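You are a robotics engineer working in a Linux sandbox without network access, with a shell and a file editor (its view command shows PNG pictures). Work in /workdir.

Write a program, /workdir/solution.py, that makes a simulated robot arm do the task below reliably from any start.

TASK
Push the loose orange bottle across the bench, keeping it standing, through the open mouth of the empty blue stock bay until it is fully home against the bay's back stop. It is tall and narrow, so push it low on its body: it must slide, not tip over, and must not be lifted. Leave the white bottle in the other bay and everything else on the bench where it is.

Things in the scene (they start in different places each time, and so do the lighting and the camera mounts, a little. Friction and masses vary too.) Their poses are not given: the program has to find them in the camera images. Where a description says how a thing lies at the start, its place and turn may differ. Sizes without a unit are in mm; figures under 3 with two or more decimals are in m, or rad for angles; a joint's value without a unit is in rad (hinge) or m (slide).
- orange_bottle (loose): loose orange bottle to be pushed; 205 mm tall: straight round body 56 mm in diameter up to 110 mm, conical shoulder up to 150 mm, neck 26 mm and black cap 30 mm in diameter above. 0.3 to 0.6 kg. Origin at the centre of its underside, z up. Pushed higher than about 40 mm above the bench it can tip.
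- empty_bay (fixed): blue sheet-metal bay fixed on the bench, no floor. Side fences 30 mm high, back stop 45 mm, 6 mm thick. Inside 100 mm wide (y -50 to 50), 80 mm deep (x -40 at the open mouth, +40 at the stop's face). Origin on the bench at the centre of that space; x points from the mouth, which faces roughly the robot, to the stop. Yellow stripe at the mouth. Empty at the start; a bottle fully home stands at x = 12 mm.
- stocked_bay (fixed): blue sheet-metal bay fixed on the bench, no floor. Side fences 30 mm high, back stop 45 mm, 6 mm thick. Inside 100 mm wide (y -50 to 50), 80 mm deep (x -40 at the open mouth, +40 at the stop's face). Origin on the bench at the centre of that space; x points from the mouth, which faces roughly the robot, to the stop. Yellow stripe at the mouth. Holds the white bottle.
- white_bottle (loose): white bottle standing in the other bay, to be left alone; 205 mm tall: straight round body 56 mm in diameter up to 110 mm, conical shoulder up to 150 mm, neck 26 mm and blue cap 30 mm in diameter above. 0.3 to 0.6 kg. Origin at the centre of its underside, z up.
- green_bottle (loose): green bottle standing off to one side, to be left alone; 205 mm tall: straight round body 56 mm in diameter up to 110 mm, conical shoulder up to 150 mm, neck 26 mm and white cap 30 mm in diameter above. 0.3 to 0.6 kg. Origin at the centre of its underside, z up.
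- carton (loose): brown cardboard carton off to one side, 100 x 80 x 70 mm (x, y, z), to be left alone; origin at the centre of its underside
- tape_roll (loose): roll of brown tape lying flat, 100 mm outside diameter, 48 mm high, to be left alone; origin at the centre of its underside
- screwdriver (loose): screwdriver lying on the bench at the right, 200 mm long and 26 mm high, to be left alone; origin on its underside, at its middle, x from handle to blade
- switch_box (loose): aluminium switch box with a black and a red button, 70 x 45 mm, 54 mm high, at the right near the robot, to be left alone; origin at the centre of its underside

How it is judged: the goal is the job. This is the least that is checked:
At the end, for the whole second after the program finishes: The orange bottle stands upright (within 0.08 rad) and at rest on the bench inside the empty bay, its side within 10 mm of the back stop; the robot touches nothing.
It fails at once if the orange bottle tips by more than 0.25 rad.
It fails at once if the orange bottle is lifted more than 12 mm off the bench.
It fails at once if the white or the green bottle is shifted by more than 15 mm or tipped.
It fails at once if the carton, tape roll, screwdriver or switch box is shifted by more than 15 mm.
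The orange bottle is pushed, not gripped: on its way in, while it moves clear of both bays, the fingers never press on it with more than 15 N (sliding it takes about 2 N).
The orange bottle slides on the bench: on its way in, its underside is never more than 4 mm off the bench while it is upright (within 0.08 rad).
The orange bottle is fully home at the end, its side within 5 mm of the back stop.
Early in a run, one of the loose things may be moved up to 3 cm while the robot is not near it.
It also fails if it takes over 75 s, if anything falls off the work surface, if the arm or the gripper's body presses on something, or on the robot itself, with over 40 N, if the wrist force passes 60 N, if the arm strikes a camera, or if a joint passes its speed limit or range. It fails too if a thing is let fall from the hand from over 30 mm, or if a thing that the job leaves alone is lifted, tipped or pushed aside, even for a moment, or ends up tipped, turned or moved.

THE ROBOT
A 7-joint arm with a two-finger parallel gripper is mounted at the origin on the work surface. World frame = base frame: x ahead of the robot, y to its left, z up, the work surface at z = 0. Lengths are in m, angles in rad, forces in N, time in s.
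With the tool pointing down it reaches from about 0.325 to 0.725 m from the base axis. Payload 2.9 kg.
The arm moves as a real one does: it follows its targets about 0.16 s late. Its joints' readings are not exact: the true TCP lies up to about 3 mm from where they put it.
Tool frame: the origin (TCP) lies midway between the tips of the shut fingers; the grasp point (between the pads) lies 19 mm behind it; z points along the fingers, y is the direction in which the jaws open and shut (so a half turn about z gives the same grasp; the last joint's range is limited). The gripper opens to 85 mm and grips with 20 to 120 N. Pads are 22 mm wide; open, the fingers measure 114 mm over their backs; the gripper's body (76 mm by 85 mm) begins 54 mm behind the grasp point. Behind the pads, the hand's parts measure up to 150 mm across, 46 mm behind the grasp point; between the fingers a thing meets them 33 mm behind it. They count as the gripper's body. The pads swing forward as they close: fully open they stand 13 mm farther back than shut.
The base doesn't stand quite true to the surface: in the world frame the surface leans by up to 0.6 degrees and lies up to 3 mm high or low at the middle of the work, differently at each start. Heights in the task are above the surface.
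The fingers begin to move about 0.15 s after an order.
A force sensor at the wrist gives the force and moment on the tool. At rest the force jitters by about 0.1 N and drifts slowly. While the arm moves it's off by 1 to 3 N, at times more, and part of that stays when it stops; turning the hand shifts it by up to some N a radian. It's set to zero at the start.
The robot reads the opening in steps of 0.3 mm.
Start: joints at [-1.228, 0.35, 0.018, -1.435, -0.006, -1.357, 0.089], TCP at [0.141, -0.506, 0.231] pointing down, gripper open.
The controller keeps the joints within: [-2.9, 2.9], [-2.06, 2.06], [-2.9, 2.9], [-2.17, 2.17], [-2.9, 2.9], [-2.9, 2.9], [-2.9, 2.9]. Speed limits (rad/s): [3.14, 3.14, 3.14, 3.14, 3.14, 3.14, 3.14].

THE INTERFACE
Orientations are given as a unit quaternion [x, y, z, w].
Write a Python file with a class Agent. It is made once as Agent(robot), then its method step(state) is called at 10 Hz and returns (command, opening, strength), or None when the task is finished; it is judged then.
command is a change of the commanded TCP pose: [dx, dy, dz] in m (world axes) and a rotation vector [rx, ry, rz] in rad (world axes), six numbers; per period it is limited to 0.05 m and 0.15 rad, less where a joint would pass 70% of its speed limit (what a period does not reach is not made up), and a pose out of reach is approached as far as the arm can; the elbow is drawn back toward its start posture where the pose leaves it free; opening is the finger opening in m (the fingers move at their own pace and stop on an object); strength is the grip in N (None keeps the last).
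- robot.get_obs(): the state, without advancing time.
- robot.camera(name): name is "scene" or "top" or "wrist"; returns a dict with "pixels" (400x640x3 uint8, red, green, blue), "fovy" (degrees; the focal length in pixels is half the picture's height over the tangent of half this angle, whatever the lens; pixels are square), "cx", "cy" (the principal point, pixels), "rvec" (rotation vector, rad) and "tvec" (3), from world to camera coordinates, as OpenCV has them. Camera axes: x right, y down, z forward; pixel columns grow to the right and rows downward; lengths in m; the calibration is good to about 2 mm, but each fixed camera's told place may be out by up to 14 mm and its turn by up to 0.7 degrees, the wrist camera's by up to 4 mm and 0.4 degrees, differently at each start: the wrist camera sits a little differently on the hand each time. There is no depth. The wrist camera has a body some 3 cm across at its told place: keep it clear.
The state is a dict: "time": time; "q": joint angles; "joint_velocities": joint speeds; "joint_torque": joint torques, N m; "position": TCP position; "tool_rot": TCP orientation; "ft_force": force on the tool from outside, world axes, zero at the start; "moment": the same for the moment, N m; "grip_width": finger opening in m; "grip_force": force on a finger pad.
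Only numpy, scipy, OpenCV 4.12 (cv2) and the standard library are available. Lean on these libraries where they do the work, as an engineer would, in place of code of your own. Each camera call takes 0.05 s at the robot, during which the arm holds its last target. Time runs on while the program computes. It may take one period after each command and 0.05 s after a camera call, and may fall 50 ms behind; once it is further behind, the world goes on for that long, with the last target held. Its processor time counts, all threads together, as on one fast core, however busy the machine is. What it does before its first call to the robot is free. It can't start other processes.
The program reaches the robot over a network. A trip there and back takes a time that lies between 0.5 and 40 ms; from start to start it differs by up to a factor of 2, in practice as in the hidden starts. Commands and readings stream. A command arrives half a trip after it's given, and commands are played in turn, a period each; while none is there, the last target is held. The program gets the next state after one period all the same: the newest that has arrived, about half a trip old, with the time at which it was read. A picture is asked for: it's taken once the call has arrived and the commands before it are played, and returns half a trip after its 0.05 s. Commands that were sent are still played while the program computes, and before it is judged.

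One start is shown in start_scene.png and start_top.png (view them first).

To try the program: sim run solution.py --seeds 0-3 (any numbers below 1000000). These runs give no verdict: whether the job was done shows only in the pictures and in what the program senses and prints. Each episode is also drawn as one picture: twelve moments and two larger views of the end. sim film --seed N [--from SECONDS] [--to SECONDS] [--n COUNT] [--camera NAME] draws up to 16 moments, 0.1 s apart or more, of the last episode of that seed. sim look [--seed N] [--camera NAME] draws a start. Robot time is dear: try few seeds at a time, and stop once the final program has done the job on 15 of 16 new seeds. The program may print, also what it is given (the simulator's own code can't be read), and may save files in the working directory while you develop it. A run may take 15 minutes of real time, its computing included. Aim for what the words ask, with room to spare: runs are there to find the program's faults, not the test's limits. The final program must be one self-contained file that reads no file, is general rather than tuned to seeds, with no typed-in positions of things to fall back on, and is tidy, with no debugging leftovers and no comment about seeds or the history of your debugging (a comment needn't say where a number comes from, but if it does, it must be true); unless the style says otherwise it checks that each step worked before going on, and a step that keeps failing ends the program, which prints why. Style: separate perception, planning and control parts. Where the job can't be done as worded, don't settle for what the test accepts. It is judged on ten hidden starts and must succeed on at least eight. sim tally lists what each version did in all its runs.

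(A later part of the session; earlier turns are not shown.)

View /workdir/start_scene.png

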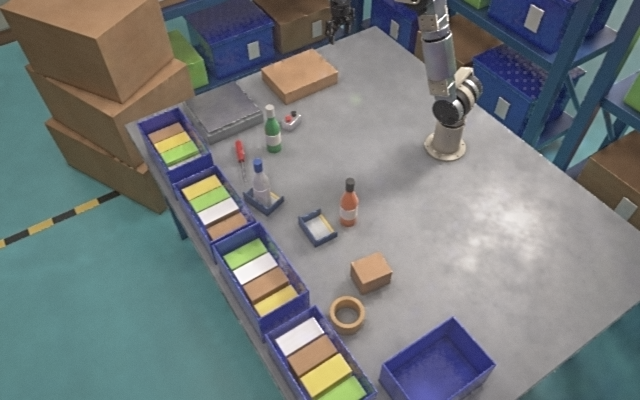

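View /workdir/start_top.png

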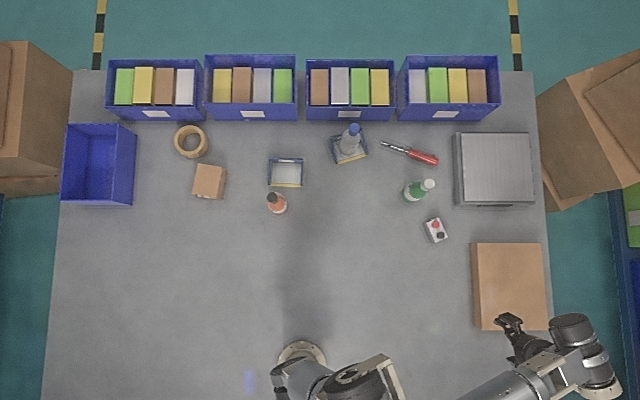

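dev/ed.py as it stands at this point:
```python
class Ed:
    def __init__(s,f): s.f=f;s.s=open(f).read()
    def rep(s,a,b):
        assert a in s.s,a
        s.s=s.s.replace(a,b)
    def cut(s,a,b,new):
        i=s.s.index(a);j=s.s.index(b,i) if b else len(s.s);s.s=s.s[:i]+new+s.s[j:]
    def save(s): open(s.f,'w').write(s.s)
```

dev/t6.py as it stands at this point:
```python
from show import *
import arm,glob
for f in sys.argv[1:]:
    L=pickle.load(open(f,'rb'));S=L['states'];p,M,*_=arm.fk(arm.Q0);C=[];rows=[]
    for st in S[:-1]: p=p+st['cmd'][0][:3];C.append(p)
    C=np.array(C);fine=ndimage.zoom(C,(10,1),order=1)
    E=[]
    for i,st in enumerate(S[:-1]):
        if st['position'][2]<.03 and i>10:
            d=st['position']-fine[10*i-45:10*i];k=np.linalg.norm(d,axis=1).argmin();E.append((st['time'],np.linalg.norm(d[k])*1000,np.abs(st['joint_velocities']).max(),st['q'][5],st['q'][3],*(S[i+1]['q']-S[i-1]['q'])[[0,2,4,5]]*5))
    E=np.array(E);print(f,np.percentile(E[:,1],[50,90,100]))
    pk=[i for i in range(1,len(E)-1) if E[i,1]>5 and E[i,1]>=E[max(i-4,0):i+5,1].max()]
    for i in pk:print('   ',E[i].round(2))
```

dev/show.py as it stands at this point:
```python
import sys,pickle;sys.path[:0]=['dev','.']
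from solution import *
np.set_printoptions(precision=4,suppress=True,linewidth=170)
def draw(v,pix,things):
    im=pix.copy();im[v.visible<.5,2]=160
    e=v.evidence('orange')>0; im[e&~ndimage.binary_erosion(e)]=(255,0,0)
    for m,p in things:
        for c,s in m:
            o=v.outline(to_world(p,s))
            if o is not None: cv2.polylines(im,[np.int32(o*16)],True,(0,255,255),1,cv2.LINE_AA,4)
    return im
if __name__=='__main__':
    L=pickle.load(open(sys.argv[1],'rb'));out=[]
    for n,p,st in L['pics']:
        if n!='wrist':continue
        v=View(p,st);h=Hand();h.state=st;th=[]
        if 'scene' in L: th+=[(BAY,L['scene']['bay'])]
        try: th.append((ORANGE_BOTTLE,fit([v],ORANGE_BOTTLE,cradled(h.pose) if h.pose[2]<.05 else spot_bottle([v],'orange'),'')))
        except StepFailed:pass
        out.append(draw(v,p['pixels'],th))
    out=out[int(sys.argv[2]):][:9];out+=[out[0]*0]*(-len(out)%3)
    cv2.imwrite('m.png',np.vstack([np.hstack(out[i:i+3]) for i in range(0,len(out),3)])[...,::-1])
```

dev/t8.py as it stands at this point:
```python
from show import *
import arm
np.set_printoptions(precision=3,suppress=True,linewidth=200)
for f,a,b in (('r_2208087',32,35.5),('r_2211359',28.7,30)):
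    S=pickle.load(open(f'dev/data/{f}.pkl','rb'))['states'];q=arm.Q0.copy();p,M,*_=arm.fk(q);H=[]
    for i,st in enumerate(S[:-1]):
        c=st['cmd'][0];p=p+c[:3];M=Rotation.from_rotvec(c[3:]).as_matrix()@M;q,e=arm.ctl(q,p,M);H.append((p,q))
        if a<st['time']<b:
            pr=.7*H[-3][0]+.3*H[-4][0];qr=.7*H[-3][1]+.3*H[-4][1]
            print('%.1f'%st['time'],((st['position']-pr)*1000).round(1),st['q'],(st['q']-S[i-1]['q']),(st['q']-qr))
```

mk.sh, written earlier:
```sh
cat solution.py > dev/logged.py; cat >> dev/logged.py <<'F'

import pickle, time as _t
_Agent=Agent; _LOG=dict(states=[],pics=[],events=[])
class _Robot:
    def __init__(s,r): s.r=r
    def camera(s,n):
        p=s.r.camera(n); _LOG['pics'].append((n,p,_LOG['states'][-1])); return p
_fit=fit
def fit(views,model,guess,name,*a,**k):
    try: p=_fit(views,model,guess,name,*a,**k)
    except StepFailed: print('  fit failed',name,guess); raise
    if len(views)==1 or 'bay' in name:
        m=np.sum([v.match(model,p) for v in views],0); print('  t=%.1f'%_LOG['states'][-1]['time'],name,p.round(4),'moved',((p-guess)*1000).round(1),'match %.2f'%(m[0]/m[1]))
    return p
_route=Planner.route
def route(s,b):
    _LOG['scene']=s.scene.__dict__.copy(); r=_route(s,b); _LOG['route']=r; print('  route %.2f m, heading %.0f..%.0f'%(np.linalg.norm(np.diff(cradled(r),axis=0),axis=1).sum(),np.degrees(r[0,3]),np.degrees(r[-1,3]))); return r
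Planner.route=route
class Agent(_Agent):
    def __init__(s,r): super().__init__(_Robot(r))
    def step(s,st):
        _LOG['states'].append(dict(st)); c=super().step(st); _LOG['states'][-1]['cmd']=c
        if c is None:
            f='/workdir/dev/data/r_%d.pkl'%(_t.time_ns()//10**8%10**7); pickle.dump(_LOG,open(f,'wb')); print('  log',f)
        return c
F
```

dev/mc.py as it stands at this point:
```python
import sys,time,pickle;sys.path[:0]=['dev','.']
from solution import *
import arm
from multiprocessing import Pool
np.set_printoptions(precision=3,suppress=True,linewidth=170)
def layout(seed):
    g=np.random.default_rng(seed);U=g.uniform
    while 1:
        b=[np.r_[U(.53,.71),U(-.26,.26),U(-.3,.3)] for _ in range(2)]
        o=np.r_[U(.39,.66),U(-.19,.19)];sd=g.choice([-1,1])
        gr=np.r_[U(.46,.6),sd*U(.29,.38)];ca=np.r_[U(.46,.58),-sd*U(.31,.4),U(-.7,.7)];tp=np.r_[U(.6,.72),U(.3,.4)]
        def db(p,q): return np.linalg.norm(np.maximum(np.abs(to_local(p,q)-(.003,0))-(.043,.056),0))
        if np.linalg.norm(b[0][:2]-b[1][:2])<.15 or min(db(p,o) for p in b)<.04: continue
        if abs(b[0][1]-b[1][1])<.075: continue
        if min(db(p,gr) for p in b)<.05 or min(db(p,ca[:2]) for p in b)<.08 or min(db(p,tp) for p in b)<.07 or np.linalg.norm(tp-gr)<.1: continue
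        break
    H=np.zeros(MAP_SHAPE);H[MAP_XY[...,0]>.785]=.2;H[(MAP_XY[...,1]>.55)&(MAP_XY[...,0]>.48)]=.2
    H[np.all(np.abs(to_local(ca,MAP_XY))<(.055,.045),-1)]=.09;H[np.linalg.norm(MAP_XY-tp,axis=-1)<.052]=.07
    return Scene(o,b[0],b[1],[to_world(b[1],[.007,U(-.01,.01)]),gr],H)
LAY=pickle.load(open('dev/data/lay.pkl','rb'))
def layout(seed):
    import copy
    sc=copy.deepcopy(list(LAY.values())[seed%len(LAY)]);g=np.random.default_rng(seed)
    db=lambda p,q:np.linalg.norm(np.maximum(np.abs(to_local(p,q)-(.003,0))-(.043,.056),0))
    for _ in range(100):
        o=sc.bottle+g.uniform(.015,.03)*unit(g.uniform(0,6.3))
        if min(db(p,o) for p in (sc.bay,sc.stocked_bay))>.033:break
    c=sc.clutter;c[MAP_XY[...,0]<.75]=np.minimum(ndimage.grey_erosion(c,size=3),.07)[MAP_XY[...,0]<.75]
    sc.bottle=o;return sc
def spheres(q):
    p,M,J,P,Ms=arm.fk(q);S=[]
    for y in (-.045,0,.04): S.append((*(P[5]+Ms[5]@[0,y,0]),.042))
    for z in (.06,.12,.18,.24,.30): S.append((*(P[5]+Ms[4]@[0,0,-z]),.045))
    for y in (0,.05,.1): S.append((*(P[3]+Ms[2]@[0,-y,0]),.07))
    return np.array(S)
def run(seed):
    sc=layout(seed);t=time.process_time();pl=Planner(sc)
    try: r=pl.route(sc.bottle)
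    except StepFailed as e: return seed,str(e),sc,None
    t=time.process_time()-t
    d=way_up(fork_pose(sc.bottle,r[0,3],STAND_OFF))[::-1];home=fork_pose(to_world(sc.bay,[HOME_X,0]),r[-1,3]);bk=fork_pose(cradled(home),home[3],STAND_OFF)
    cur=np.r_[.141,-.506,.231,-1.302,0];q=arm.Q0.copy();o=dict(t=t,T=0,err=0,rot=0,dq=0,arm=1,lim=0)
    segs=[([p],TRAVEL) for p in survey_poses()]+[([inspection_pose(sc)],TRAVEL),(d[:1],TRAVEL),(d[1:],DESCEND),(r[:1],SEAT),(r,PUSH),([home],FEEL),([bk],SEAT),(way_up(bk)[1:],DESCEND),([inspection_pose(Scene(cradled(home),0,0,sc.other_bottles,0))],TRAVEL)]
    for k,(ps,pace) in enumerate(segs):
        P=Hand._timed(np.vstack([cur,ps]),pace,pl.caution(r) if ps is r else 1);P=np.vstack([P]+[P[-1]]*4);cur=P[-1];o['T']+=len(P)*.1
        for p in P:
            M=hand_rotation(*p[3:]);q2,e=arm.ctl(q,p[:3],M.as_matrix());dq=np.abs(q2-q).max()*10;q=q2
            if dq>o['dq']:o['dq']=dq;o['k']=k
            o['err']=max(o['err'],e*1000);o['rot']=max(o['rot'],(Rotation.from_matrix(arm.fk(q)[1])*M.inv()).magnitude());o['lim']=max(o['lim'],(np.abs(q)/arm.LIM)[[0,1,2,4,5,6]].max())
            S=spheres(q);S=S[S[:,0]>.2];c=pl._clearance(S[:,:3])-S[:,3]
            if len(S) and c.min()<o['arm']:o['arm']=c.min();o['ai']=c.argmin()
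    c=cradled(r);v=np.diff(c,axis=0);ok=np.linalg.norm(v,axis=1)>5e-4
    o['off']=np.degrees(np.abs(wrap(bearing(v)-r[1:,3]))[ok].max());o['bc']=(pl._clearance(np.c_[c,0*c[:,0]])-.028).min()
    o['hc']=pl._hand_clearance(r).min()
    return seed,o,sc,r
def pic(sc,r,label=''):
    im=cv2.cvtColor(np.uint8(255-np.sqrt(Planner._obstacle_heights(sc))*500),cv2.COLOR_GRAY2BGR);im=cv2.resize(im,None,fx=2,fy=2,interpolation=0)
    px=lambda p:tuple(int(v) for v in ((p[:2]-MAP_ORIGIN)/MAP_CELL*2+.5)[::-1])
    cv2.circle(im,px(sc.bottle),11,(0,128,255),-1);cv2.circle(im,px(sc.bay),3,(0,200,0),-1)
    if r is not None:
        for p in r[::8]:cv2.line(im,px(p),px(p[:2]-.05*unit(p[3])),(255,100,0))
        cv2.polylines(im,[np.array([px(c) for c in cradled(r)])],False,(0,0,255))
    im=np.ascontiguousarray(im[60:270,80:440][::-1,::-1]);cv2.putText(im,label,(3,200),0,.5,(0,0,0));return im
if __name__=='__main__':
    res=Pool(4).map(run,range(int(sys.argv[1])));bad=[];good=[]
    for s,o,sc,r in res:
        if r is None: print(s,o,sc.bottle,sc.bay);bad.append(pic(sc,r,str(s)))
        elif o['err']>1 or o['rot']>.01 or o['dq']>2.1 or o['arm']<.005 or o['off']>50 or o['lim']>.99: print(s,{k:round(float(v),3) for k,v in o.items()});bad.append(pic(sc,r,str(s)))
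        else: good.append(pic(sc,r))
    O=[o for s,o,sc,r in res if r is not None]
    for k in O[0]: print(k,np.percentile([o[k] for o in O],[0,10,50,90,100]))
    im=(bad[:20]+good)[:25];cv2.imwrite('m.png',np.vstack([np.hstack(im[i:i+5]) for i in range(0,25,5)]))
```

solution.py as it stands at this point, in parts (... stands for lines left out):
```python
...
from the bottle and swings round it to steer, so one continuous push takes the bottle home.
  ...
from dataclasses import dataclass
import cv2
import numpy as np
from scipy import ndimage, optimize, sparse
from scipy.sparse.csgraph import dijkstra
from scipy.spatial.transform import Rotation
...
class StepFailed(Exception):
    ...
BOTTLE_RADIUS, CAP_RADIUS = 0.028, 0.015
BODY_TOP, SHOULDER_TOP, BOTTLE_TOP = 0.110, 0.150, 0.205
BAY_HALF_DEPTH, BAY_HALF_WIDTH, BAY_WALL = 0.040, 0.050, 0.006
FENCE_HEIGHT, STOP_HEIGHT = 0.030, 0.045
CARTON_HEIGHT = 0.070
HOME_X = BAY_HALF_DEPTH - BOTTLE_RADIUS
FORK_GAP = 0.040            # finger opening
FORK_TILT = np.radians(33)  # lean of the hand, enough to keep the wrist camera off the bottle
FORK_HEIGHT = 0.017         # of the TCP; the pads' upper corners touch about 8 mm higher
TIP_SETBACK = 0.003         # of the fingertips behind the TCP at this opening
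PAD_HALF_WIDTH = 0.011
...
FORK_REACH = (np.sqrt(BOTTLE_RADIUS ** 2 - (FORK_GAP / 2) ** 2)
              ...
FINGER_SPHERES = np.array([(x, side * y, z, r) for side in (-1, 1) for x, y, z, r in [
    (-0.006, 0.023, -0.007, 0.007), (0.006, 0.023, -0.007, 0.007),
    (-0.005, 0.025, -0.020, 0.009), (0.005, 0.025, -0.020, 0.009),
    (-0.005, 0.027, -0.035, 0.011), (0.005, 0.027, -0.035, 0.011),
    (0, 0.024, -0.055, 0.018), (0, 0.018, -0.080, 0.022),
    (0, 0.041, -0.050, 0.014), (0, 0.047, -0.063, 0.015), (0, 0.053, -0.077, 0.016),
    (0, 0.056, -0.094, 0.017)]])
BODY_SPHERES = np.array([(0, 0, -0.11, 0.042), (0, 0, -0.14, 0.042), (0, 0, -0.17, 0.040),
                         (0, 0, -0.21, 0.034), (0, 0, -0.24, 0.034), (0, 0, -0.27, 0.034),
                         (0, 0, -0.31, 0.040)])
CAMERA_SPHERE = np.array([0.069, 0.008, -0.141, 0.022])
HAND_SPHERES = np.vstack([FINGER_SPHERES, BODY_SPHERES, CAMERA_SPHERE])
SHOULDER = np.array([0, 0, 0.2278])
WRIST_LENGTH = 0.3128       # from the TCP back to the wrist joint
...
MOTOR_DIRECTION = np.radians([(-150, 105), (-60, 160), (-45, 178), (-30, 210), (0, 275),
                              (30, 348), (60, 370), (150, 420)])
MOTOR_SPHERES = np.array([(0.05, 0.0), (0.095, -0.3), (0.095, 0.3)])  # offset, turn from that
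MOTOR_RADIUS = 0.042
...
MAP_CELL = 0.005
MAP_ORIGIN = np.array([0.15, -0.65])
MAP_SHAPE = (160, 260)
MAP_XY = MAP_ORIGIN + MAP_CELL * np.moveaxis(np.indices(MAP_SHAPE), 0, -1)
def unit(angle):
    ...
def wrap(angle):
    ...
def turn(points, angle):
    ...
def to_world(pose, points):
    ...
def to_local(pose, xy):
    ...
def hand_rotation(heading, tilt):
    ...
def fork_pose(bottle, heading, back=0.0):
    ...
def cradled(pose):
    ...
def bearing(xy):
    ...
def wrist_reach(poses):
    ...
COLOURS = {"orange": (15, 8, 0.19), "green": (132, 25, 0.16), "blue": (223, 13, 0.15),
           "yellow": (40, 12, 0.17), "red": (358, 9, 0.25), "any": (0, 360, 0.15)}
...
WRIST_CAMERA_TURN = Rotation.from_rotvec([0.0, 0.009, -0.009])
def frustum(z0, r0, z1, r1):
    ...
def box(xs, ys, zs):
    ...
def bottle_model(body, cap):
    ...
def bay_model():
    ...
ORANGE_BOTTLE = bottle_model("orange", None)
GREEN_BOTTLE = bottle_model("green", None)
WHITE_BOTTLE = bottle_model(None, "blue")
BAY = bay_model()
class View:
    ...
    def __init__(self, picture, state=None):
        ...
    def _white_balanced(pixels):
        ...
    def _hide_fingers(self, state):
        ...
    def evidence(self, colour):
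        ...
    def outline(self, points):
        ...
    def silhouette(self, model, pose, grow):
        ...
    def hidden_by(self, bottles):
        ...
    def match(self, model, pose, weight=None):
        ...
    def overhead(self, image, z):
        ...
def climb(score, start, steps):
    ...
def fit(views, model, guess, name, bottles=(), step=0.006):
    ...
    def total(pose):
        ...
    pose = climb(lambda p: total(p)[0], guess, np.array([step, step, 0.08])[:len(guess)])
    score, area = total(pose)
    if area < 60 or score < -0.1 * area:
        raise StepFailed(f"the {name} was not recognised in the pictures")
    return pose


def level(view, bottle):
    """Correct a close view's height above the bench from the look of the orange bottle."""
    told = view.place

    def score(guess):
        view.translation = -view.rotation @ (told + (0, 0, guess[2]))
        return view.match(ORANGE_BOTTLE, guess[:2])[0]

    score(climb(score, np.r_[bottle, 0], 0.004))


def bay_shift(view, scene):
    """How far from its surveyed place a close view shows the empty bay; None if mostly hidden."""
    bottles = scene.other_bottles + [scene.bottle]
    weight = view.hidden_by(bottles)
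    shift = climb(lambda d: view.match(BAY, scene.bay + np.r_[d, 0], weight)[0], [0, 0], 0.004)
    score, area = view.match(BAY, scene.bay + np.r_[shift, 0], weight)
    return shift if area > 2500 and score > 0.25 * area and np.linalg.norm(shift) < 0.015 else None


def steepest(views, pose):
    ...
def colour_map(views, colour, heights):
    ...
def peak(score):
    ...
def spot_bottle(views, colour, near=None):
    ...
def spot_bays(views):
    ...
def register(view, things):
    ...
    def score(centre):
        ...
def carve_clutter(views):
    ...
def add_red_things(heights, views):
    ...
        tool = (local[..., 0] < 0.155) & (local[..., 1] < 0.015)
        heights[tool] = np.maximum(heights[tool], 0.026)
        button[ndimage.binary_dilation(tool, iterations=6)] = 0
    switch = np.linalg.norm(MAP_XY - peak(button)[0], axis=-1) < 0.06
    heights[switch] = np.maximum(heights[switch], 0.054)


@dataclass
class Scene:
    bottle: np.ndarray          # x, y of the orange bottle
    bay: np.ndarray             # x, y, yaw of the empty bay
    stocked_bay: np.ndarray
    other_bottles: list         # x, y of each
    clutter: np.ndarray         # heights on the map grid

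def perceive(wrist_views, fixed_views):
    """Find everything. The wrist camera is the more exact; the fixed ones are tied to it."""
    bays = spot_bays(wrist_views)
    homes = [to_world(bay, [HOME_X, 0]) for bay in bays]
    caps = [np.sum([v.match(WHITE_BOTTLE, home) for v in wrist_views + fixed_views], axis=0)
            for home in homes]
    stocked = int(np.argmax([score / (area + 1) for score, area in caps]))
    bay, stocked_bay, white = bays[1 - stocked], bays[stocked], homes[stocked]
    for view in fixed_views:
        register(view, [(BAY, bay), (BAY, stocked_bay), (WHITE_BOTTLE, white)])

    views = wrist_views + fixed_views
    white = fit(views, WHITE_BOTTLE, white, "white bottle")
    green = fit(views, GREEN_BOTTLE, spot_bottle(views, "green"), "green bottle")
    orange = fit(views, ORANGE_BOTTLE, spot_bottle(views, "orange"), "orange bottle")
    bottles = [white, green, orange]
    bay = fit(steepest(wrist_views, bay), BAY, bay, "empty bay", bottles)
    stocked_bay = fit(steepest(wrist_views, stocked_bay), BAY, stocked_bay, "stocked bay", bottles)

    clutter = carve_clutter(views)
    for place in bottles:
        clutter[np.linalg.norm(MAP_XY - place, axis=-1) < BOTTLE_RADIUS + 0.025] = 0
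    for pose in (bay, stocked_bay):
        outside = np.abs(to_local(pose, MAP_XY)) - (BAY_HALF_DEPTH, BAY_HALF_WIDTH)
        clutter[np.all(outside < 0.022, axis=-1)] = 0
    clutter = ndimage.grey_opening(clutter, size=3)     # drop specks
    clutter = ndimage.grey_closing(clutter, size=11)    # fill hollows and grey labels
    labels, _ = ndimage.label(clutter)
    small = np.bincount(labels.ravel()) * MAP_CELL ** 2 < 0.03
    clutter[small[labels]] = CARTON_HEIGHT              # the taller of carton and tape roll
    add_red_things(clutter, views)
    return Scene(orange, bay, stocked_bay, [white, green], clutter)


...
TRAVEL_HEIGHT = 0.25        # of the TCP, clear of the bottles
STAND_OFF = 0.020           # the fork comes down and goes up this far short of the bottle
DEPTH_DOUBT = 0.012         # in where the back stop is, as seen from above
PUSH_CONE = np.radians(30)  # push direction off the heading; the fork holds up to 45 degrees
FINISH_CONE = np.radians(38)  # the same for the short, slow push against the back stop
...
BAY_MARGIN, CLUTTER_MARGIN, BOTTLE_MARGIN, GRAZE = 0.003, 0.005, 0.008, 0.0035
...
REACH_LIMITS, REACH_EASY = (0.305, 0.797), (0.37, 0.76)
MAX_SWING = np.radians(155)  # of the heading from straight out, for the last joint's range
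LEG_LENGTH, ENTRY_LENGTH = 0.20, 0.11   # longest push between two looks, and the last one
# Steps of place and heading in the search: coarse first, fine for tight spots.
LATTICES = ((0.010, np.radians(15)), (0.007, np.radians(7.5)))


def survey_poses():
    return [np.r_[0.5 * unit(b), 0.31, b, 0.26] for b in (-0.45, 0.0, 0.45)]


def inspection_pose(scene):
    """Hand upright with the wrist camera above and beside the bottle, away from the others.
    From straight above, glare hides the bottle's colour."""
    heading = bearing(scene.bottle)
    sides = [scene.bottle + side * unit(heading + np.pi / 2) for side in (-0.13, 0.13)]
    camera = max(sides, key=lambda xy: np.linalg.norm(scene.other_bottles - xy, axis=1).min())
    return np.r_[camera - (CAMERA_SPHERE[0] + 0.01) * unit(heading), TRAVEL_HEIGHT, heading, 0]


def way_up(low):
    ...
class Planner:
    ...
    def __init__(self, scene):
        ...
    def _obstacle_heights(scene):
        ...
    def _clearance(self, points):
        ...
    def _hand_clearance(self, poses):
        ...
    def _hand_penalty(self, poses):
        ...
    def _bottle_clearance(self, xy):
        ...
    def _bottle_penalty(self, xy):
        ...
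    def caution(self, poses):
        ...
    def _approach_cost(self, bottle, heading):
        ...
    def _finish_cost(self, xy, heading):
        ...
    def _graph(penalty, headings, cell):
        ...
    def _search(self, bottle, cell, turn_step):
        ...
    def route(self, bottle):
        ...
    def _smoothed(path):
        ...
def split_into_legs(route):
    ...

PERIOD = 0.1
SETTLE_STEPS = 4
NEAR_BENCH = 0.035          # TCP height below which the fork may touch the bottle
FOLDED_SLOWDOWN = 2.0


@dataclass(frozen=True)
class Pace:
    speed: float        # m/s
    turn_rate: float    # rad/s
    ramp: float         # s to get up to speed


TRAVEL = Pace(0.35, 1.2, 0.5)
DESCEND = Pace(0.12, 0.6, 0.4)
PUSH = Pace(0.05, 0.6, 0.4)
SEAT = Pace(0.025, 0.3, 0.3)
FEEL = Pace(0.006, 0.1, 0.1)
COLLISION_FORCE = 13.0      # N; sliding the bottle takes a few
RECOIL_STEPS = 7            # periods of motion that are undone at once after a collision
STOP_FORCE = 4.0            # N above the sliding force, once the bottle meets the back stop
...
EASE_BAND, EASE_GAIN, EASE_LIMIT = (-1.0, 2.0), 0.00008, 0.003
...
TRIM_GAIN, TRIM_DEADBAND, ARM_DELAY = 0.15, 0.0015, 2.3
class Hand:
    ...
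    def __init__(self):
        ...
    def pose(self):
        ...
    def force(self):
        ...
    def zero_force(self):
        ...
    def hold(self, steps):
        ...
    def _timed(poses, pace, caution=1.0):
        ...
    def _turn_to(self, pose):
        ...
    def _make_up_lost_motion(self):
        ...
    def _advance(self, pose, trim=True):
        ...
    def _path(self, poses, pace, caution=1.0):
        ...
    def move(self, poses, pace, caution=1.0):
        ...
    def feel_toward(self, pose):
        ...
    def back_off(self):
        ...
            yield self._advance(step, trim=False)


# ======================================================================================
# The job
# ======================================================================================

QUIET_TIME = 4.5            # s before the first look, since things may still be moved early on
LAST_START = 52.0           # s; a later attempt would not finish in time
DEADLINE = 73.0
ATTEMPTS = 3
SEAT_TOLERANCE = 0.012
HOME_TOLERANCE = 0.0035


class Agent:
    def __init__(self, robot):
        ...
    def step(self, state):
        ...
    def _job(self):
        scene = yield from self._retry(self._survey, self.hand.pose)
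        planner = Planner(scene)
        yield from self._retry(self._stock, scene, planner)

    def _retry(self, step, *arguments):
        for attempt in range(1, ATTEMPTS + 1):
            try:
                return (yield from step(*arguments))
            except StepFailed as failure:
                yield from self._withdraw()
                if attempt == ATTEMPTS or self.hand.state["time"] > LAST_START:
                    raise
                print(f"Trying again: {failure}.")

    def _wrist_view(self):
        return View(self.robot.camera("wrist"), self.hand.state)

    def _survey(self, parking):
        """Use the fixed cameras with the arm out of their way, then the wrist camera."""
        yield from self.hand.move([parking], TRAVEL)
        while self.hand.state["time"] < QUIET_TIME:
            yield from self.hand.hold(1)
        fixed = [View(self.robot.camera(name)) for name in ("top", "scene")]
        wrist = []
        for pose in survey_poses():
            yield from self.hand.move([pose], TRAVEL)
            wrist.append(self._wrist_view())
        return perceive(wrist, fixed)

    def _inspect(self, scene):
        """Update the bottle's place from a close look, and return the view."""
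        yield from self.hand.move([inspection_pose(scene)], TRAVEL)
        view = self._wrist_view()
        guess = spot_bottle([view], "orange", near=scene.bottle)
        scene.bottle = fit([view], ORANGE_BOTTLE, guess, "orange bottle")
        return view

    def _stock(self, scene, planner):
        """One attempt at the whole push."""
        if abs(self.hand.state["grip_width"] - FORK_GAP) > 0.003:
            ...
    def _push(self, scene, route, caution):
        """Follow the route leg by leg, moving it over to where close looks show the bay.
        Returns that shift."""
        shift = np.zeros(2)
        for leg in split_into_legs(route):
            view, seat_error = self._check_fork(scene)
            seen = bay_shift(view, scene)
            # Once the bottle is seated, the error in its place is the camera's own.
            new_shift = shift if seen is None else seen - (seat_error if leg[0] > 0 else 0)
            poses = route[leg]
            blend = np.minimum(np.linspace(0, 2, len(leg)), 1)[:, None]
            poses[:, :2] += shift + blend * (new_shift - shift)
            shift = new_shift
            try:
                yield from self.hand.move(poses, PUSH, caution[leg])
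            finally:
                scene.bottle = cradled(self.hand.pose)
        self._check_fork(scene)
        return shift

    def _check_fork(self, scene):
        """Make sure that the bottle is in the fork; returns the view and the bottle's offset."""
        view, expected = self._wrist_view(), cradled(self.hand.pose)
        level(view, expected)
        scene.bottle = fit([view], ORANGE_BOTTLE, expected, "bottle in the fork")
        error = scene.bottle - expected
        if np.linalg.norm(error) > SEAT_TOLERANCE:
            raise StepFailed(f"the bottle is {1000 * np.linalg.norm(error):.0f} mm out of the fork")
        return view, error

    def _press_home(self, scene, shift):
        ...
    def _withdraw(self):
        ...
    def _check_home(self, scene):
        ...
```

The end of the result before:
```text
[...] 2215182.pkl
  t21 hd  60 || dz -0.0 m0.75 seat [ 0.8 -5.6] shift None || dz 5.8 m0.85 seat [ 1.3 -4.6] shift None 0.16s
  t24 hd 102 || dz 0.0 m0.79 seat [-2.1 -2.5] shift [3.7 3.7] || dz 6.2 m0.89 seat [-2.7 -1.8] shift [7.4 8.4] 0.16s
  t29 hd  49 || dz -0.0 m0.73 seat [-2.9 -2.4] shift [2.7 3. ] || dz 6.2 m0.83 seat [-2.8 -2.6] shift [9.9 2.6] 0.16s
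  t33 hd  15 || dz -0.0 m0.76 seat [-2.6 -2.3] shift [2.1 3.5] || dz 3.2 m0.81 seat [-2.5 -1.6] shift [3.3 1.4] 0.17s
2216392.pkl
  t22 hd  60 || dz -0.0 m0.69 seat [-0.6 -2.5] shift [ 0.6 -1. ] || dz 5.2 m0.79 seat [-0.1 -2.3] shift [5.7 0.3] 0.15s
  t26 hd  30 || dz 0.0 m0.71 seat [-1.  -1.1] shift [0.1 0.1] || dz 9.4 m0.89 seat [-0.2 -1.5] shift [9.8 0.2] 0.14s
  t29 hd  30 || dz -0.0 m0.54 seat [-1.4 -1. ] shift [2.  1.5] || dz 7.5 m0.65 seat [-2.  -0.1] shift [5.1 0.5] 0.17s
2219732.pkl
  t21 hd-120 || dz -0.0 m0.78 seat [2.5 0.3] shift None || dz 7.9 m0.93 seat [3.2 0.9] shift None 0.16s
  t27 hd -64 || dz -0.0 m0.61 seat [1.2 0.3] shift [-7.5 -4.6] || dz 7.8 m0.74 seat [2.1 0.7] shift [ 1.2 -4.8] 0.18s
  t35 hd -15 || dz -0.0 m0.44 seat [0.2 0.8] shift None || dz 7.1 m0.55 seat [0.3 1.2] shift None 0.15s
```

```bash
cd /workdir; python3 - <<'E'
import sys;sys.path.insert(0,'dev')
from ed import Ed
e=Ed('solution.py')
e.cut("def level(","def bay_shift","")
e.rep("        level(view, expected)\n","")
e.cut('''        """Follow the route leg by leg''','''            poses = route[leg]''','''        """Follow the route leg by leg. The survey and the close looks on the way are about
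        equally exact, so the route is shifted halfway to where these show the bay.
        Returns that shift."""
        shift = np.zeros(2)
        for leg in split_into_legs(route):
            view, seat_error = self._check_fork(scene)
            # Once pushed, the bottle is seated, and the error in its place is the camera's own.
            seen = bay_shift(view, scene) if leg[0] > 0 else None
            new_shift = shift if seen is None else (seen - seat_error) / 2
''')
e.save()
E
export OMP_NUM_THREADS=1 OPENBLAS_NUM_THREADS=1; python3 dev/mc.py 128 | grep -v "'dq': 2"; sh dev/mk.sh;  for s in 73 6 13; do sim run dev/logged.py --seeds $s; done 2>&1 | tee dev/out.txt;python3 dev/t6.py $(grep -o '/workdir/dev/data/r_.*pkl' dev/out.txt)
```

```text
t [0.446 0.567 0.851 1.317 2.174]
T [26.8  29.17 33.05 38.46 56.2 ]
err [0.007 0.008 0.009 0.012 0.014]
rot [0. 0. 0. 0. 0.]
dq [0.692 0.854 1.254 1.409 2.15 ]
arm [0.015 0.036 0.066 0.129 0.173]
lim [0.532 0.566 0.736 0.885 0.985]
k [ 4.  4.  4.  7. 11.]
ai [0. 0. 2. 2. 4.]
off [ 5.205 12.854 17.794 32.561 48.715]
bc [-0.004  0.007  0.009  0.01   0.011]
hc [-0.003  0.007  0.011  0.013  0.015]
seed 73: ran (44.53 s, 2.19 s of it while the program computed)
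  peaks (forces smoothed over 0.04 s; joint_speed as a share of its limit): {'wrist_N': 10.41, 'joint_speed': 0.41}
  printed:
      t=10.5 empty bay [ 0.65   -0.2379  0.2974] moved [ 0.  -2.9 57.4] match 0.43
      t=10.5 stocked bay [ 0.648   0.077  -0.2288] moved [-2.   2.  11.2] match 0.68
      t=14.1 orange bottle [ 0.5814 -0.0508] moved [ 1.4 -0.8] match 0.84
      route 0.30 m, heading -53..-15
      t=21.1 bottle in the fork [ 0.5789 -0.0588] moved [-1.8 -7.2] match 0.89
      t=27.9 bottle in the fork [ 0.5475 -0.2364] moved [ 0.1 -1.7] match 0.96
         shift [ 3. -6.]
      t=36.1 bottle in the fork [ 0.6624 -0.257 ] moved [ 2.2 -2.1] match 0.94
      t=43.0 orange bottle [ 0.6671 -0.2501] moved [-2.9 -0.1] match 0.80
      t=43.0 bay [ 0.6497 -0.2382  0.2967] moved [-0.3 -0.3 -0.7] match 0.68
    Done: the bottle is home (gap to the back stop seen as -1.2 mm).
      outside bay: max force 8.2 pad 3.2; z 0.0141..0.0212
      log /workdir/dev/data/r_2221888.pkl
seed 73 drawn, picture: /workdir/pics/film_21_73.png
1 run
seed 6: ran (40.83 s, 2.1 s of it while the program computed)
  peaks (forces smoothed over 0.04 s; joint_speed as a share of its limit): {'wrist_N': 13.31, 'joint_speed': 0.41}
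  printed:
      t=10.5 orange bottle [0.6465 0.0284] moved [16.5 -6.6] match 0.33
      t=10.5 empty bay [ 0.6546  0.2158 -0.0759] moved [-0.4  0.8  4.1] match 0.58
      t=10.5 stocked bay [ 0.5398 -0.0827  0.0361] moved [ -0.2   2.3 -43.9] match 0.55
      t=14.1 orange bottle [0.6485 0.0257] moved [3.5 0.7] match 0.79
      route 0.30 m, heading 105..0
      t=20.9 bottle in the fork [0.6509 0.0302] moved [3.7 2. ] match 0.78
      t=26.9 bottle in the fork [0.5566 0.1825] moved [ 0.7 -2.6] match 0.85
         shift [ 7.6 -2.7]
      t=31.2 bottle in the fork [0.6629 0.2072] moved [-1.4 -3. ] match 0.67
      t=39.3 orange bottle [0.6679 0.2093] moved [ 2.9 -0.7] match 0.67
      t=39.3 bay [ 0.6544  0.2131 -0.087 ] moved [ -0.3  -2.7 -11.1] match 0.50
    Done: the bottle is home (gap to the back stop seen as -1.8 mm).
      outside bay: max force 4.4 pad 1.3; z 0.0120..0.0193
      log /workdir/dev/data/r_2222562.pkl
seed 6 drawn, picture: /workdir/pics/film_22_6.png
1 run
seed 13: ran (58.27 s, 3.67 s of it while the program computed)
  peaks (forces smoothed over 0.04 s; joint_speed as a share of its limit): {'wrist_N': 9.64, 'joint_speed': 0.47}
  printed:
      t=10.5 green bottle [0.466 0.356] moved [-4.  6.] match 0.30
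      fit failed orange bottle [0.405 0.165]
    Trying again: the orange bottle was not recognised in the pictures.
      t=21.0 green bottle [0.4658 0.3555] moved [-4.2  5.5] match 0.30
      t=21.0 empty bay [ 0.5427 -0.0921 -0.1463] moved [-2.3 -2.1 13.7] match 0.51
      t=21.0 stocked bay [ 0.647   0.2055 -0.2226] moved [ 2.   0.5 17.4] match 0.67
      t=25.1 orange bottle [0.396  0.1465] moved [ 1.  -3.5] match 0.79
      route 0.31 m, heading -75..-15
      t=32.2 bottle in the fork [0.3924 0.1433] moved [-4.  -1.8] match 0.94
      t=35.4 bottle in the fork [0.4067 0.0495] moved [-2.9  0.2] match 0.94
         shift None
      t=39.5 bottle in the fork [ 0.4515 -0.0416] moved [-3.2 -0. ] match 0.93
         shift [-4.1  0.8]
      t=45.8 bottle in the fork [ 0.5402 -0.0974] moved [-2.4 -2.6] match 0.93
      t=56.8 orange bottle [ 0.5555 -0.0969] moved [ 0.5 -1.9] match 0.69
      t=56.8 bay [ 0.5435 -0.0916 -0.1427] moved [0.8 0.4 3.6] match 0.39
    Done: the bottle is home (gap to the back stop seen as -0.6 mm).
      outside bay: max force 3.8 pad 1.2; z 0.0147..0.0191
      log /workdir/dev/data/r_2223447.pkl
seed 13 drawn, picture: /workdir/pics/film_23_13.png
1 run
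/workdir/dev/data/r_2221888.pkl [0.728  2.6575 6.5735]
    [27.94  5.75  0.34  0.08 -2.11 -0.05  0.11  0.44 -0.1 ]
    [38.12  6.57  0.08 -0.17 -1.77  0.01 -0.    0.04  0.04]
/workdir/dev/data/r_2222562.pkl [ 0.7653  7.5425 12.7071]
    [21.55  6.26  0.33 -1.48 -0.93  0.05  0.09 -0.2  -0.32]
    [29.04 12.67  0.8  -0.16 -1.87  0.59 -0.55 -0.12 -0.  ]
    [29.74 12.71  0.68 -0.24 -1.74  0.24 -0.3  -0.16 -0.15]
/workdir/dev/data/r_2223447.pkl [0.6187 2.0288 4.3464]
```

```bash
cd /workdir; cat > dev/t12.py <<'E'
from show import *
import solution
L=pickle.load(open('dev/data/r_2223447.pkl','rb'));P=L['pics'];F=[View(p[1]) for p in P[:2]];W=[View(p[1],p[2]) for p in P[2:5]]
try:perceive(W,F)
except StepFailed as e:print(e)
b=np.array([.396,.1465]);out=[]
for v,p in zip(F+W,P):
    print(p[2]['time'],v.match(ORANGE_BOTTLE,b),v.match(ORANGE_BOTTLE,np.array([.405,.165])));out.append(draw(v,p[1]['pixels'],[(ORANGE_BOTTLE,b)]))
cv2.imwrite('m.png',np.vstack([np.hstack(out[:2]),np.hstack(out[3:])])[...,::-1])
E
python3 dev/t12.py; sed -i "s/for f,a,b in .*/for f,a,b in (('r_2222562',27.6,30.6),):/" dev/t8.py; python3 dev/t8.py | cut -c1-140
```

View /workdir/m.png

```text
the orange bottle was not recognised in the pictures
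4.5833 (-160.35488891601562, 204.70196533203125) (-16.87005615234375, 213.1999969482422)
4.5833 (30.84660530090332, 381.5921630859375) (241.5063934326172, 383.83135986328125)
7.075 (0.0, 0.0) (0.0, 0.0)
8.7667 (0.0, 0.0) (-3.505882501602173, 3.505882501602173)
10.4583 (-27.90143585205078, 40.55294418334961) (-411.39605712890625, 440.435302734375)
27.6 [-0.7 -2.1  0.2] [-0.008  0.523  0.169 -1.882  0.818 -0.482 -1.551] [ 0.018 -0.003 -0.005 -0.005  0.007  0.022  0.025] [-0.013  0.001  
27.7 [-0.6 -2.   0.2] [ 0.013  0.519  0.162 -1.889  0.827 -0.455 -1.518] [ 0.021 -0.004 -0.007 -0.007  0.009  0.027  0.033] [-0.014  0.002  
27.8 [-0.7 -1.4  0.2] [ 0.037  0.514  0.154 -1.898  0.837 -0.424 -1.48 ] [ 0.024 -0.005 -0.009 -0.009  0.011  0.031  0.039] [-0.016  0.002  
27.9 [-1.  -0.8  0.2] [ 0.065  0.508  0.143 -1.909  0.848 -0.39  -1.436] [ 0.028 -0.006 -0.011 -0.011  0.011  0.034  0.044] [-0.018  0.003  
28.0 [-0.9 -0.4  0.1] [ 0.097  0.503  0.128 -1.92   0.858 -0.354 -1.388] [ 0.032 -0.005 -0.015 -0.011  0.01   0.037  0.048] [-0.019  0.003  
28.1 [-1.1 -0.2  0.1] [ 0.134  0.499  0.108 -1.929  0.865 -0.317 -1.335] [ 0.037 -0.004 -0.019 -0.009  0.007  0.037  0.053] [-0.021  0.002  
28.2 [-1.3  0.  -0. ] [ 0.178  0.497  0.083 -1.936  0.868 -0.282 -1.276] [ 0.043 -0.002 -0.025 -0.007  0.003  0.035  0.059] [-0.024  0.001  
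28.3 [-1.8  1.1  0.3] [ 0.226  0.497  0.053 -1.94   0.868 -0.25  -1.205] [ 0.049 -0.    -0.03  -0.004  0.     0.032  0.071] [-0.026 -0.002  
28.4 [-2.7  5.1  2.3] [ 0.281  0.497  0.02  -1.94   0.87  -0.223 -1.125] [ 0.055  0.    -0.033 -0.     0.002  0.027  0.08 ] [-0.028 -0.007  
28.5 [-5.7  6.9  2.2] [ 0.343  0.502 -0.024 -1.939  0.869 -0.2   -1.051] [ 0.062  0.005 -0.044  0.    -0.001  0.022  0.074] [-0.026 -0.012  
28.6 [-7.2  6.7  1.6] [ 0.404  0.512 -0.073 -1.933  0.86  -0.185 -0.986] [ 0.061  0.011 -0.049  0.006 -0.009  0.016  0.065] [-0.027 -0.015  
28.7 [-7.8  7.4  1.4] [ 0.468  0.527 -0.126 -1.922  0.85  -0.173 -0.912] [ 0.063  0.015 -0.053  0.011 -0.01   0.012  0.075] [-0.027 -0.017  
28.8 [-8.5  8.2  1. ] [ 0.534  0.546 -0.183 -1.908  0.84  -0.165 -0.833] [ 0.066  0.019 -0.057  0.014 -0.01   0.007  0.079] [-0.027 -0.019  
28.9 [-9.2  9.3  0.6] [ 0.6    0.568 -0.242 -1.892  0.828 -0.162 -0.752] [ 0.066  0.022 -0.059  0.016 -0.011  0.003  0.081] [-0.025 -0.021  
29.0 [-9.9 10.7  0.2] [ 0.663  0.592 -0.299 -1.875  0.817 -0.162 -0.671] [ 0.063  0.025 -0.057  0.018 -0.012  0.     0.081] [-0.022 -0.022  
29.1 [-9.4 10.9  0.3] [ 0.717  0.618 -0.352 -1.856  0.804 -0.162 -0.593] [ 0.054  0.026 -0.053  0.018 -0.013 -0.     0.078] [-0.017 -0.023  
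29.2 [-9.4 11.2  0.2] [ 0.764  0.645 -0.401 -1.837  0.791 -0.168 -0.518] [ 0.047  0.026 -0.048  0.019 -0.013 -0.006  0.075] [-0.012 -0.023  
29.3 [-9.3 11.1 -0. ] [ 0.808  0.673 -0.448 -1.818  0.779 -0.177 -0.442] [ 0.045  0.028 -0.048  0.02  -0.013 -0.009  0.076] [-0.011 -0.024  
29.4 [-9.  10.9 -0.6] [ 0.855  0.705 -0.499 -1.798  0.767 -0.19  -0.362] [ 0.046  0.032 -0.05   0.02  -0.011 -0.012  0.081] [-0.013 -0.025  
29.5 [-8.9 10.8 -1.1] [ 0.901  0.739 -0.549 -1.777  0.756 -0.205 -0.277] [ 0.047  0.034 -0.051  0.02  -0.011 -0.015  0.085] [-0.014 -0.027  
29.6 [-9.  10.9 -1.6] [ 0.943  0.774 -0.596 -1.756  0.745 -0.222 -0.193] [ 0.042  0.035 -0.047  0.021 -0.012 -0.017  0.084] [-0.011 -0.026  
29.7 [-9.4 11.2 -1.8] [ 0.974  0.805 -0.634 -1.736  0.731 -0.239 -0.118] [ 0.031  0.031 -0.037  0.02  -0.014 -0.017  0.075] [-0.003 -0.023  
29.8 [-9.8 11.7 -1.8] [ 0.991  0.828 -0.656 -1.718  0.714 -0.252 -0.058] [ 0.017  0.023 -0.022  0.018 -0.017 -0.013  0.059] [ 0.007 -0.017  
29.9 [-10.2  12.   -1.9] [ 0.994  0.842 -0.664 -1.702  0.693 -0.261 -0.016] [ 0.003  0.014 -0.008  0.015 -0.02  -0.009  0.042] [ 0.017 -0.01
30.0 [-10.5  12.5  -1.6] [ 0.991  0.849 -0.664 -1.69   0.67  -0.266  0.017] [-0.003  0.008 -0.     0.012 -0.024 -0.006  0.033] [ 0.025 -0.00
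30.1 [-7.3  7.8  0.3] [ 0.98   0.854 -0.664 -1.678  0.643 -0.269  0.038] [-0.012  0.005  0.     0.012 -0.027 -0.002  0.021] [ 0.025  0.001 -
30.2 [-4.9  3.9  0.9] [ 0.965  0.857 -0.658 -1.669  0.617 -0.269  0.058] [-0.015  0.003  0.006  0.01  -0.026 -0.001  0.02 ] [ 0.022  0.004 -
30.3 [-3.6  2.   0.8] [ 0.951  0.858 -0.648 -1.661  0.593 -0.269  0.075] [-0.013  0.001  0.009  0.008 -0.024 -0.     0.018] [ 0.019  0.006 -
30.4 [-2.7  0.4  0.6] [ 0.94   0.859 -0.639 -1.654  0.571 -0.269  0.092] [-0.011  0.001  0.009  0.006 -0.022  0.     0.017] [ 0.016  0.007 -
30.5 [-2.2 -0.6  0.5] [ 0.931  0.859 -0.631 -1.649  0.55  -0.269  0.109] [-0.009  0.     0.008  0.006 -0.021  0.     0.017] [ 0.014  0.008 -
```

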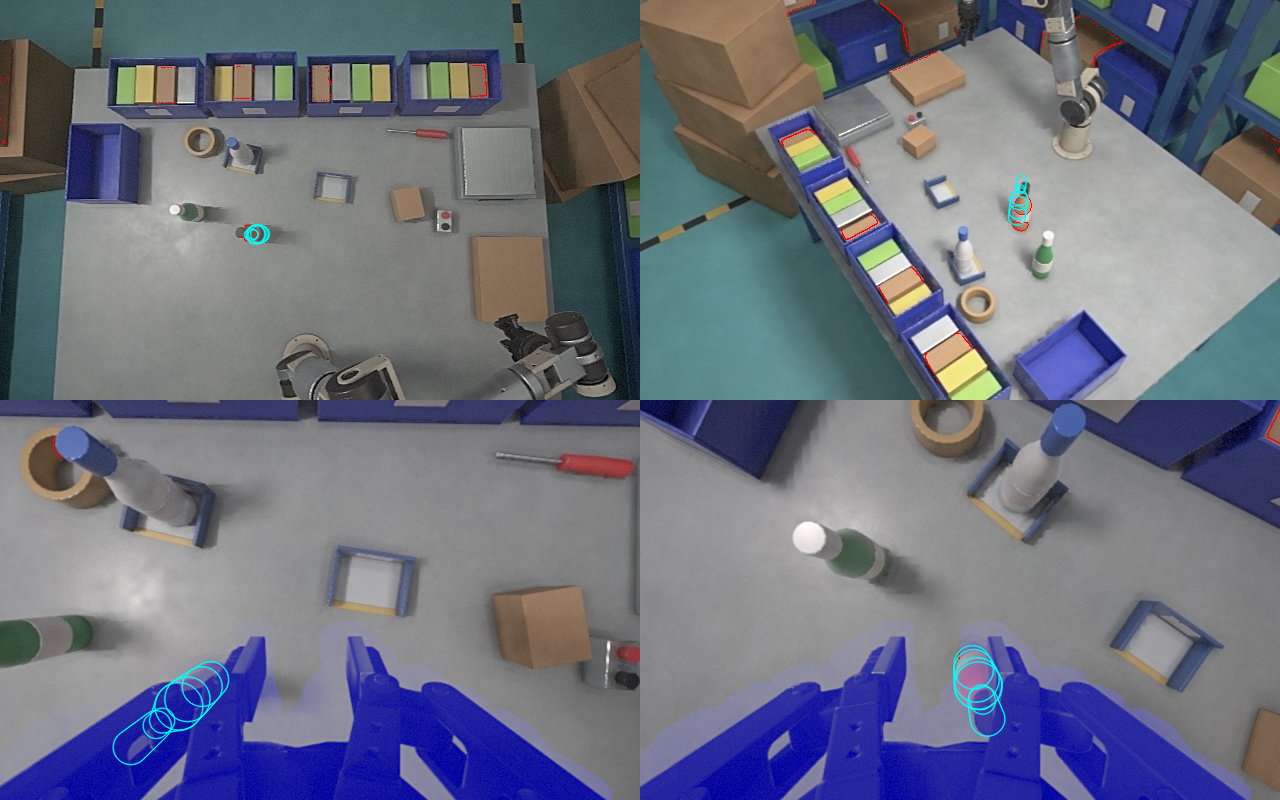

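```bash
cd /workdir; python3 - <<'E'
import sys;sys.path.insert(0,'dev')
from ed import Ed
e=Ed('solution.py')
e.cut("def fit(","def bay_shift",'''def refine(views, model, guess, bottles=()):
    """The best pose of a model near a guess, ignoring what the given bottles cover,
    and whether it matches the pictures."""
    weights = [view.hidden_by(bottles) for view in views]

    def total(pose):
        return np.sum([view.match(model, pose, w) for view, w in zip(views, weights)], axis=0)

    pose = climb(lambda p: total(p)[0], guess, np.array([0.006, 0.006, 0.08])[:len(guess)])
    score, area = total(pose)
    return pose, area > 60 and score > -0.1 * area


def fit(views, model, guess, name, bottles=()):
    pose, matches = refine(views, model, guess, bottles)
    if not matches:
        raise StepFailed(f"the {name} was not recognised in the pictures")
    return pose


''')
e.rep('''    orange = fit(views, ORANGE_BOTTLE, spot_bottle(views, "orange"), "orange bottle")''','''    # The orange bottle may have been moved between the views; it gets a closer look later.
    orange, _ = refine(views, ORANGE_BOTTLE, spot_bottle(views, "orange"))''')
e.rep("@dataclass\nclass Scene",'''def others_moved(before, after, bottle):
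    """Whether two top views differ within the arm's reach, apart from the orange bottle."""
    change = np.abs(cv2.blur(after.evidence("any") - before.evidence("any"), (3, 3))) > 1.4
    change = after.overhead(np.float32(change), 0.05) > 0.5
    change &= (np.abs(MAP_XY - (0.53, 0)) < (0.23, 0.48)).all(axis=-1)
    change &= np.linalg.norm(MAP_XY - bottle, axis=-1) > 0.08
    return np.count_nonzero(change) > 12


@dataclass
class Scene''')
e.rep("for b in (-0.45, 0.0, 0.45)]","for b in (0.45, 0.0, -0.45)]")
e.cut("QUIET_TIME","LAST_START","")
e.cut("    def _survey(","    def _inspect",'''    def _survey(self, parking):
        """Look with the wrist camera, then with the fixed ones, the arm parked out of their way.
        If something was moved meanwhile, look once more."""
        for _ in range(2):
            before, wrist = View(self.robot.camera("top")), []
            on_the_way = survey_poses()[::-1]
            for pose in survey_poses():
                yield from self.hand.move(on_the_way if not wrist else [pose], TRAVEL)
                wrist.append(self._wrist_view())
            yield from self.hand.move([parking], TRAVEL)
            fixed = [View(self.robot.camera(name)) for name in ("top", "scene")]
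            scene = perceive(wrist, fixed)
            if not others_moved(before, fixed[0], scene.bottle):
                break
            print("Looking again: something was moved.")
        return scene

''')
e.cut("            on_the_way =","                wrist.append",'''            for poses in SURVEY_MOVES:
                yield from self.hand.move(poses, TRAVEL)
''')
e.cut("def survey_poses","def inspection_pose",'''# The hand swings over the bench to the left and comes back; a picture is taken after each move.
SURVEY_MOVES = [[np.r_[0.5 * unit(b), 0.31, b, 0.26] for b in bearings]
                for bearings in ((-0.9, -0.45, 0.0, 0.45), (0.0,), (-0.45,))]


''')
e.rep("\n\n\n# The hand swings","\n\n# The hand swings")
e.rep('''        scene = yield from self._retry(self._survey, self.hand.pose)
''','''        parking = np.r_[self.hand.pose[:2], TRAVEL_HEIGHT, self.hand.pose[3:]]
        scene = yield from self._retry(self._survey, parking)
''')
e.save()
e=Ed('dev/mk.sh')
e.rep("_route=Planner.route\n","""_adv=Hand._advance; _LOG['stray']=[0]
def adv(s,pose,trim=True):
    if pose[2]<.03 and s.trail[-min(7,len(s.trail))][2]<.03 and trim: _LOG['stray'].append(np.linalg.norm(ndimage.zoom(np.array(s.trail[-6:]),(8,1),order=1)-s.state['position'],axis=1).min())
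    return _adv(s,pose,trim)
Hand._advance=adv
_route=Planner.route
""")
e.rep("f='/workdir","print('  path error max %.1f'%(1000*max(_LOG['stray']))); f='/workdir")
e.rep("def bay_shift(v,s):\n    r=_bs(v,s); print('     shift',None if r is None else (r*1000).round(1)); return r\n","")
e.rep("if len(views)<3 or m0(views,model,p)<.35:","if m0(views,model,p)<(.1 if 'bay' in name else .4) and name!='bay' or 'fork' in name and np.linalg.norm(p-guess)>.006:")
e.save()
E
sed -i 's/\[(\[p\],TRAVEL) for p in survey_poses()\]/[(p,TRAVEL) for p in SURVEY_MOVES]+[([np.r_[.141,-.506,.25,-1.302,0]],TRAVEL)]/' dev/mc.py
export OMP_NUM_THREADS=1 OPENBLAS_NUM_THREADS=1; python3 dev/mc.py 64 | grep -v "'dq': 2"; cat solution.py | sed -n '/^# The job/,$p'
```

```text
t [0.521 0.703 1.401 3.476 7.946]
T [31.   34.09 37.3  43.37 61.1 ]
err [0.007 0.008 0.009 0.011 0.014]
rot [0. 0. 0. 0. 0.]
dq [0.747 0.878 1.274 1.413 2.513]
arm [0.015 0.039 0.066 0.128 0.173]
lim [0.532 0.573 0.744 0.867 0.987]
k [ 5.  5.  5.  8. 12.]
ai [0. 0. 2. 2. 4.]
off [ 5.868 10.798 17.603 30.717 42.314]
bc [-0.003  0.008  0.009  0.01   0.011]
hc [-0.003  0.006  0.011  0.013  0.015]
# The job
# ======================================================================================

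LAST_START = 52.0           # s; a later attempt would not finish in time
DEADLINE = 73.0
ATTEMPTS = 3
SEAT_TOLERANCE = 0.012
HOME_TOLERANCE = 0.0035


class Agent:
    def __init__(self, robot):
        self.robot = robot
        self.hand = Hand()
        self.job = self._job()

    def step(self, state):
        self.hand.state = state
        if state["time"] > DEADLINE:
            print("Stopped: out of time.")
            return None
        try:
            command = next(self.job, None)
        except StepFailed as failure:
            print(f"Stopped: {failure}.")
            return None
        return None if command is None else (command, FORK_GAP, None)

    def _job(self):
        parking = np.r_[self.hand.pose[:2], TRAVEL_HEIGHT, self.hand.pose[3:]]
        scene = yield from self._retry(self._survey, parking)
        planner = Planner(scene)
        yield from self._retry(self._stock, scene, planner)

    def _retry(self, step, *arguments):
        for attempt in range(1, ATTEMPTS + 1):
            try:
                return (yield from step(*arguments))
            except StepFailed as failure:
                yield from self._withdraw()
                if attempt == ATTEMPTS or self.hand.state["time"] > LAST_START:
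                    raise
                print(f"Trying again: {failure}.")

    def _wrist_view(self):
        return View(self.robot.camera("wrist"), self.hand.state)

    def _survey(self, parking):
        """Look with the wrist camera, then with the fixed ones, the arm parked out of their way.
        If something was moved meanwhile, look once more."""
        for _ in range(2):
            before, wrist = View(self.robot.camera("top")), []
            for poses in SURVEY_MOVES:
                yield from self.hand.move(poses, TRAVEL)
                wrist.append(self._wrist_view())
            yield from self.hand.move([parking], TRAVEL)
            fixed = [View(self.robot.camera(name)) for name in ("top", "scene")]
            scene = perceive(wrist, fixed)
            if not others_moved(before, fixed[0], scene.bottle):
                break
            print("Looking again: something was moved.")
        return scene

    def _inspect(self, scene):
        """Update the bottle's place from a close look, and return the view."""
        yield from self.hand.move([inspection_pose(scene)], TRAVEL)
        view = self._wrist_view()
        guess = spot_bottle([view], "orange", near=scene.bottle)
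        scene.bottle = fit([view], ORANGE_BOTTLE, guess, "orange bottle")
        return view

    def _stock(self, scene, planner):
        """One attempt at the whole push."""
        if abs(self.hand.state["grip_width"] - FORK_GAP) > 0.003:
            raise StepFailed("the fingers did not take up the fork's opening")
        yield from self._inspect(scene)
        route = planner.route(scene.bottle)
        descent = way_up(fork_pose(scene.bottle, route[0, 3], STAND_OFF))[::-1]
        yield from self.hand.move(descent[:1], TRAVEL)
        yield from self.hand.move(descent[1:], DESCEND)
        self.hand.zero_force()
        yield from self.hand.move(route[:1], SEAT)
        shift = yield from self._push(scene, route, planner.caution(route))
        yield from self._press_home(scene, shift)
        yield from self._withdraw()
        yield from self._check_home(scene)

    def _push(self, scene, route, caution):
        """Follow the route leg by leg. The survey and the close looks on the way are about
        equally exact, so the route is shifted halfway to where these show the bay.
        Returns that shift."""
        shift = np.zeros(2)
        for leg in split_into_legs(route):
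            view, seat_error = self._check_fork(scene)
            # Once pushed, the bottle is seated, and the error in its place is the camera's own.
            seen = bay_shift(view, scene) if leg[0] > 0 else None
            new_shift = shift if seen is None else (seen - seat_error) / 2
            poses = route[leg]
            blend = np.minimum(np.linspace(0, 2, len(leg)), 1)[:, None]
            poses[:, :2] += shift + blend * (new_shift - shift)
            shift = new_shift
            try:
                yield from self.hand.move(poses, PUSH, caution[leg])
            finally:
                scene.bottle = cradled(self.hand.pose)
        self._check_fork(scene)
        return shift

    def _check_fork(self, scene):
        """Make sure that the bottle is in the fork; returns the view and the bottle's offset."""
        view, expected = self._wrist_view(), cradled(self.hand.pose)
        scene.bottle = fit([view], ORANGE_BOTTLE, expected, "bottle in the fork")
        error = scene.bottle - expected
        if np.linalg.norm(error) > SEAT_TOLERANCE:
            raise StepFailed(f"the bottle is {1000 * np.linalg.norm(error):.0f} mm out of the fork")
        return view, error

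    def _press_home(self, scene, shift):
        """Creep along the bay until the back stop is felt."""
        pose, bay = self.hand.target, scene.bay + np.r_[shift, 0]
        side = to_local(bay, cradled(pose))[1]
        beyond = fork_pose(to_world(bay, [HOME_X + 1.5 * DEPTH_DOUBT, side]), pose[3])
        felt = yield from self.hand.feel_toward(beyond)
        scene.bottle = cradled(self.hand.pose)
        if not felt:
            raise StepFailed("the back stop was not felt")

    def _withdraw(self):
        """Back the fork off the bottle and lift the hand clear."""
        if self.hand.pose[2] < NEAR_BENCH:
            yield from self.hand.back_off()
        if self.hand.pose[2] < TRAVEL_HEIGHT - 0.02:
            yield from self.hand.move(way_up(self.hand.target)[1:], DESCEND)

    def _check_home(self, scene):
        view = yield from self._inspect(scene)
        bay = fit([view], BAY, scene.bay, "bay", scene.other_bottles + [scene.bottle])
        gap = HOME_X - to_local(bay, scene.bottle)[0]
        if gap > HOME_TOLERANCE:
            raise StepFailed(f"the bottle stands {1000 * gap:.1f} mm short of the back stop")
        print(f"Done: the bottle is home (gap to the back stop seen as {1000 * gap:.1f} mm).")
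```

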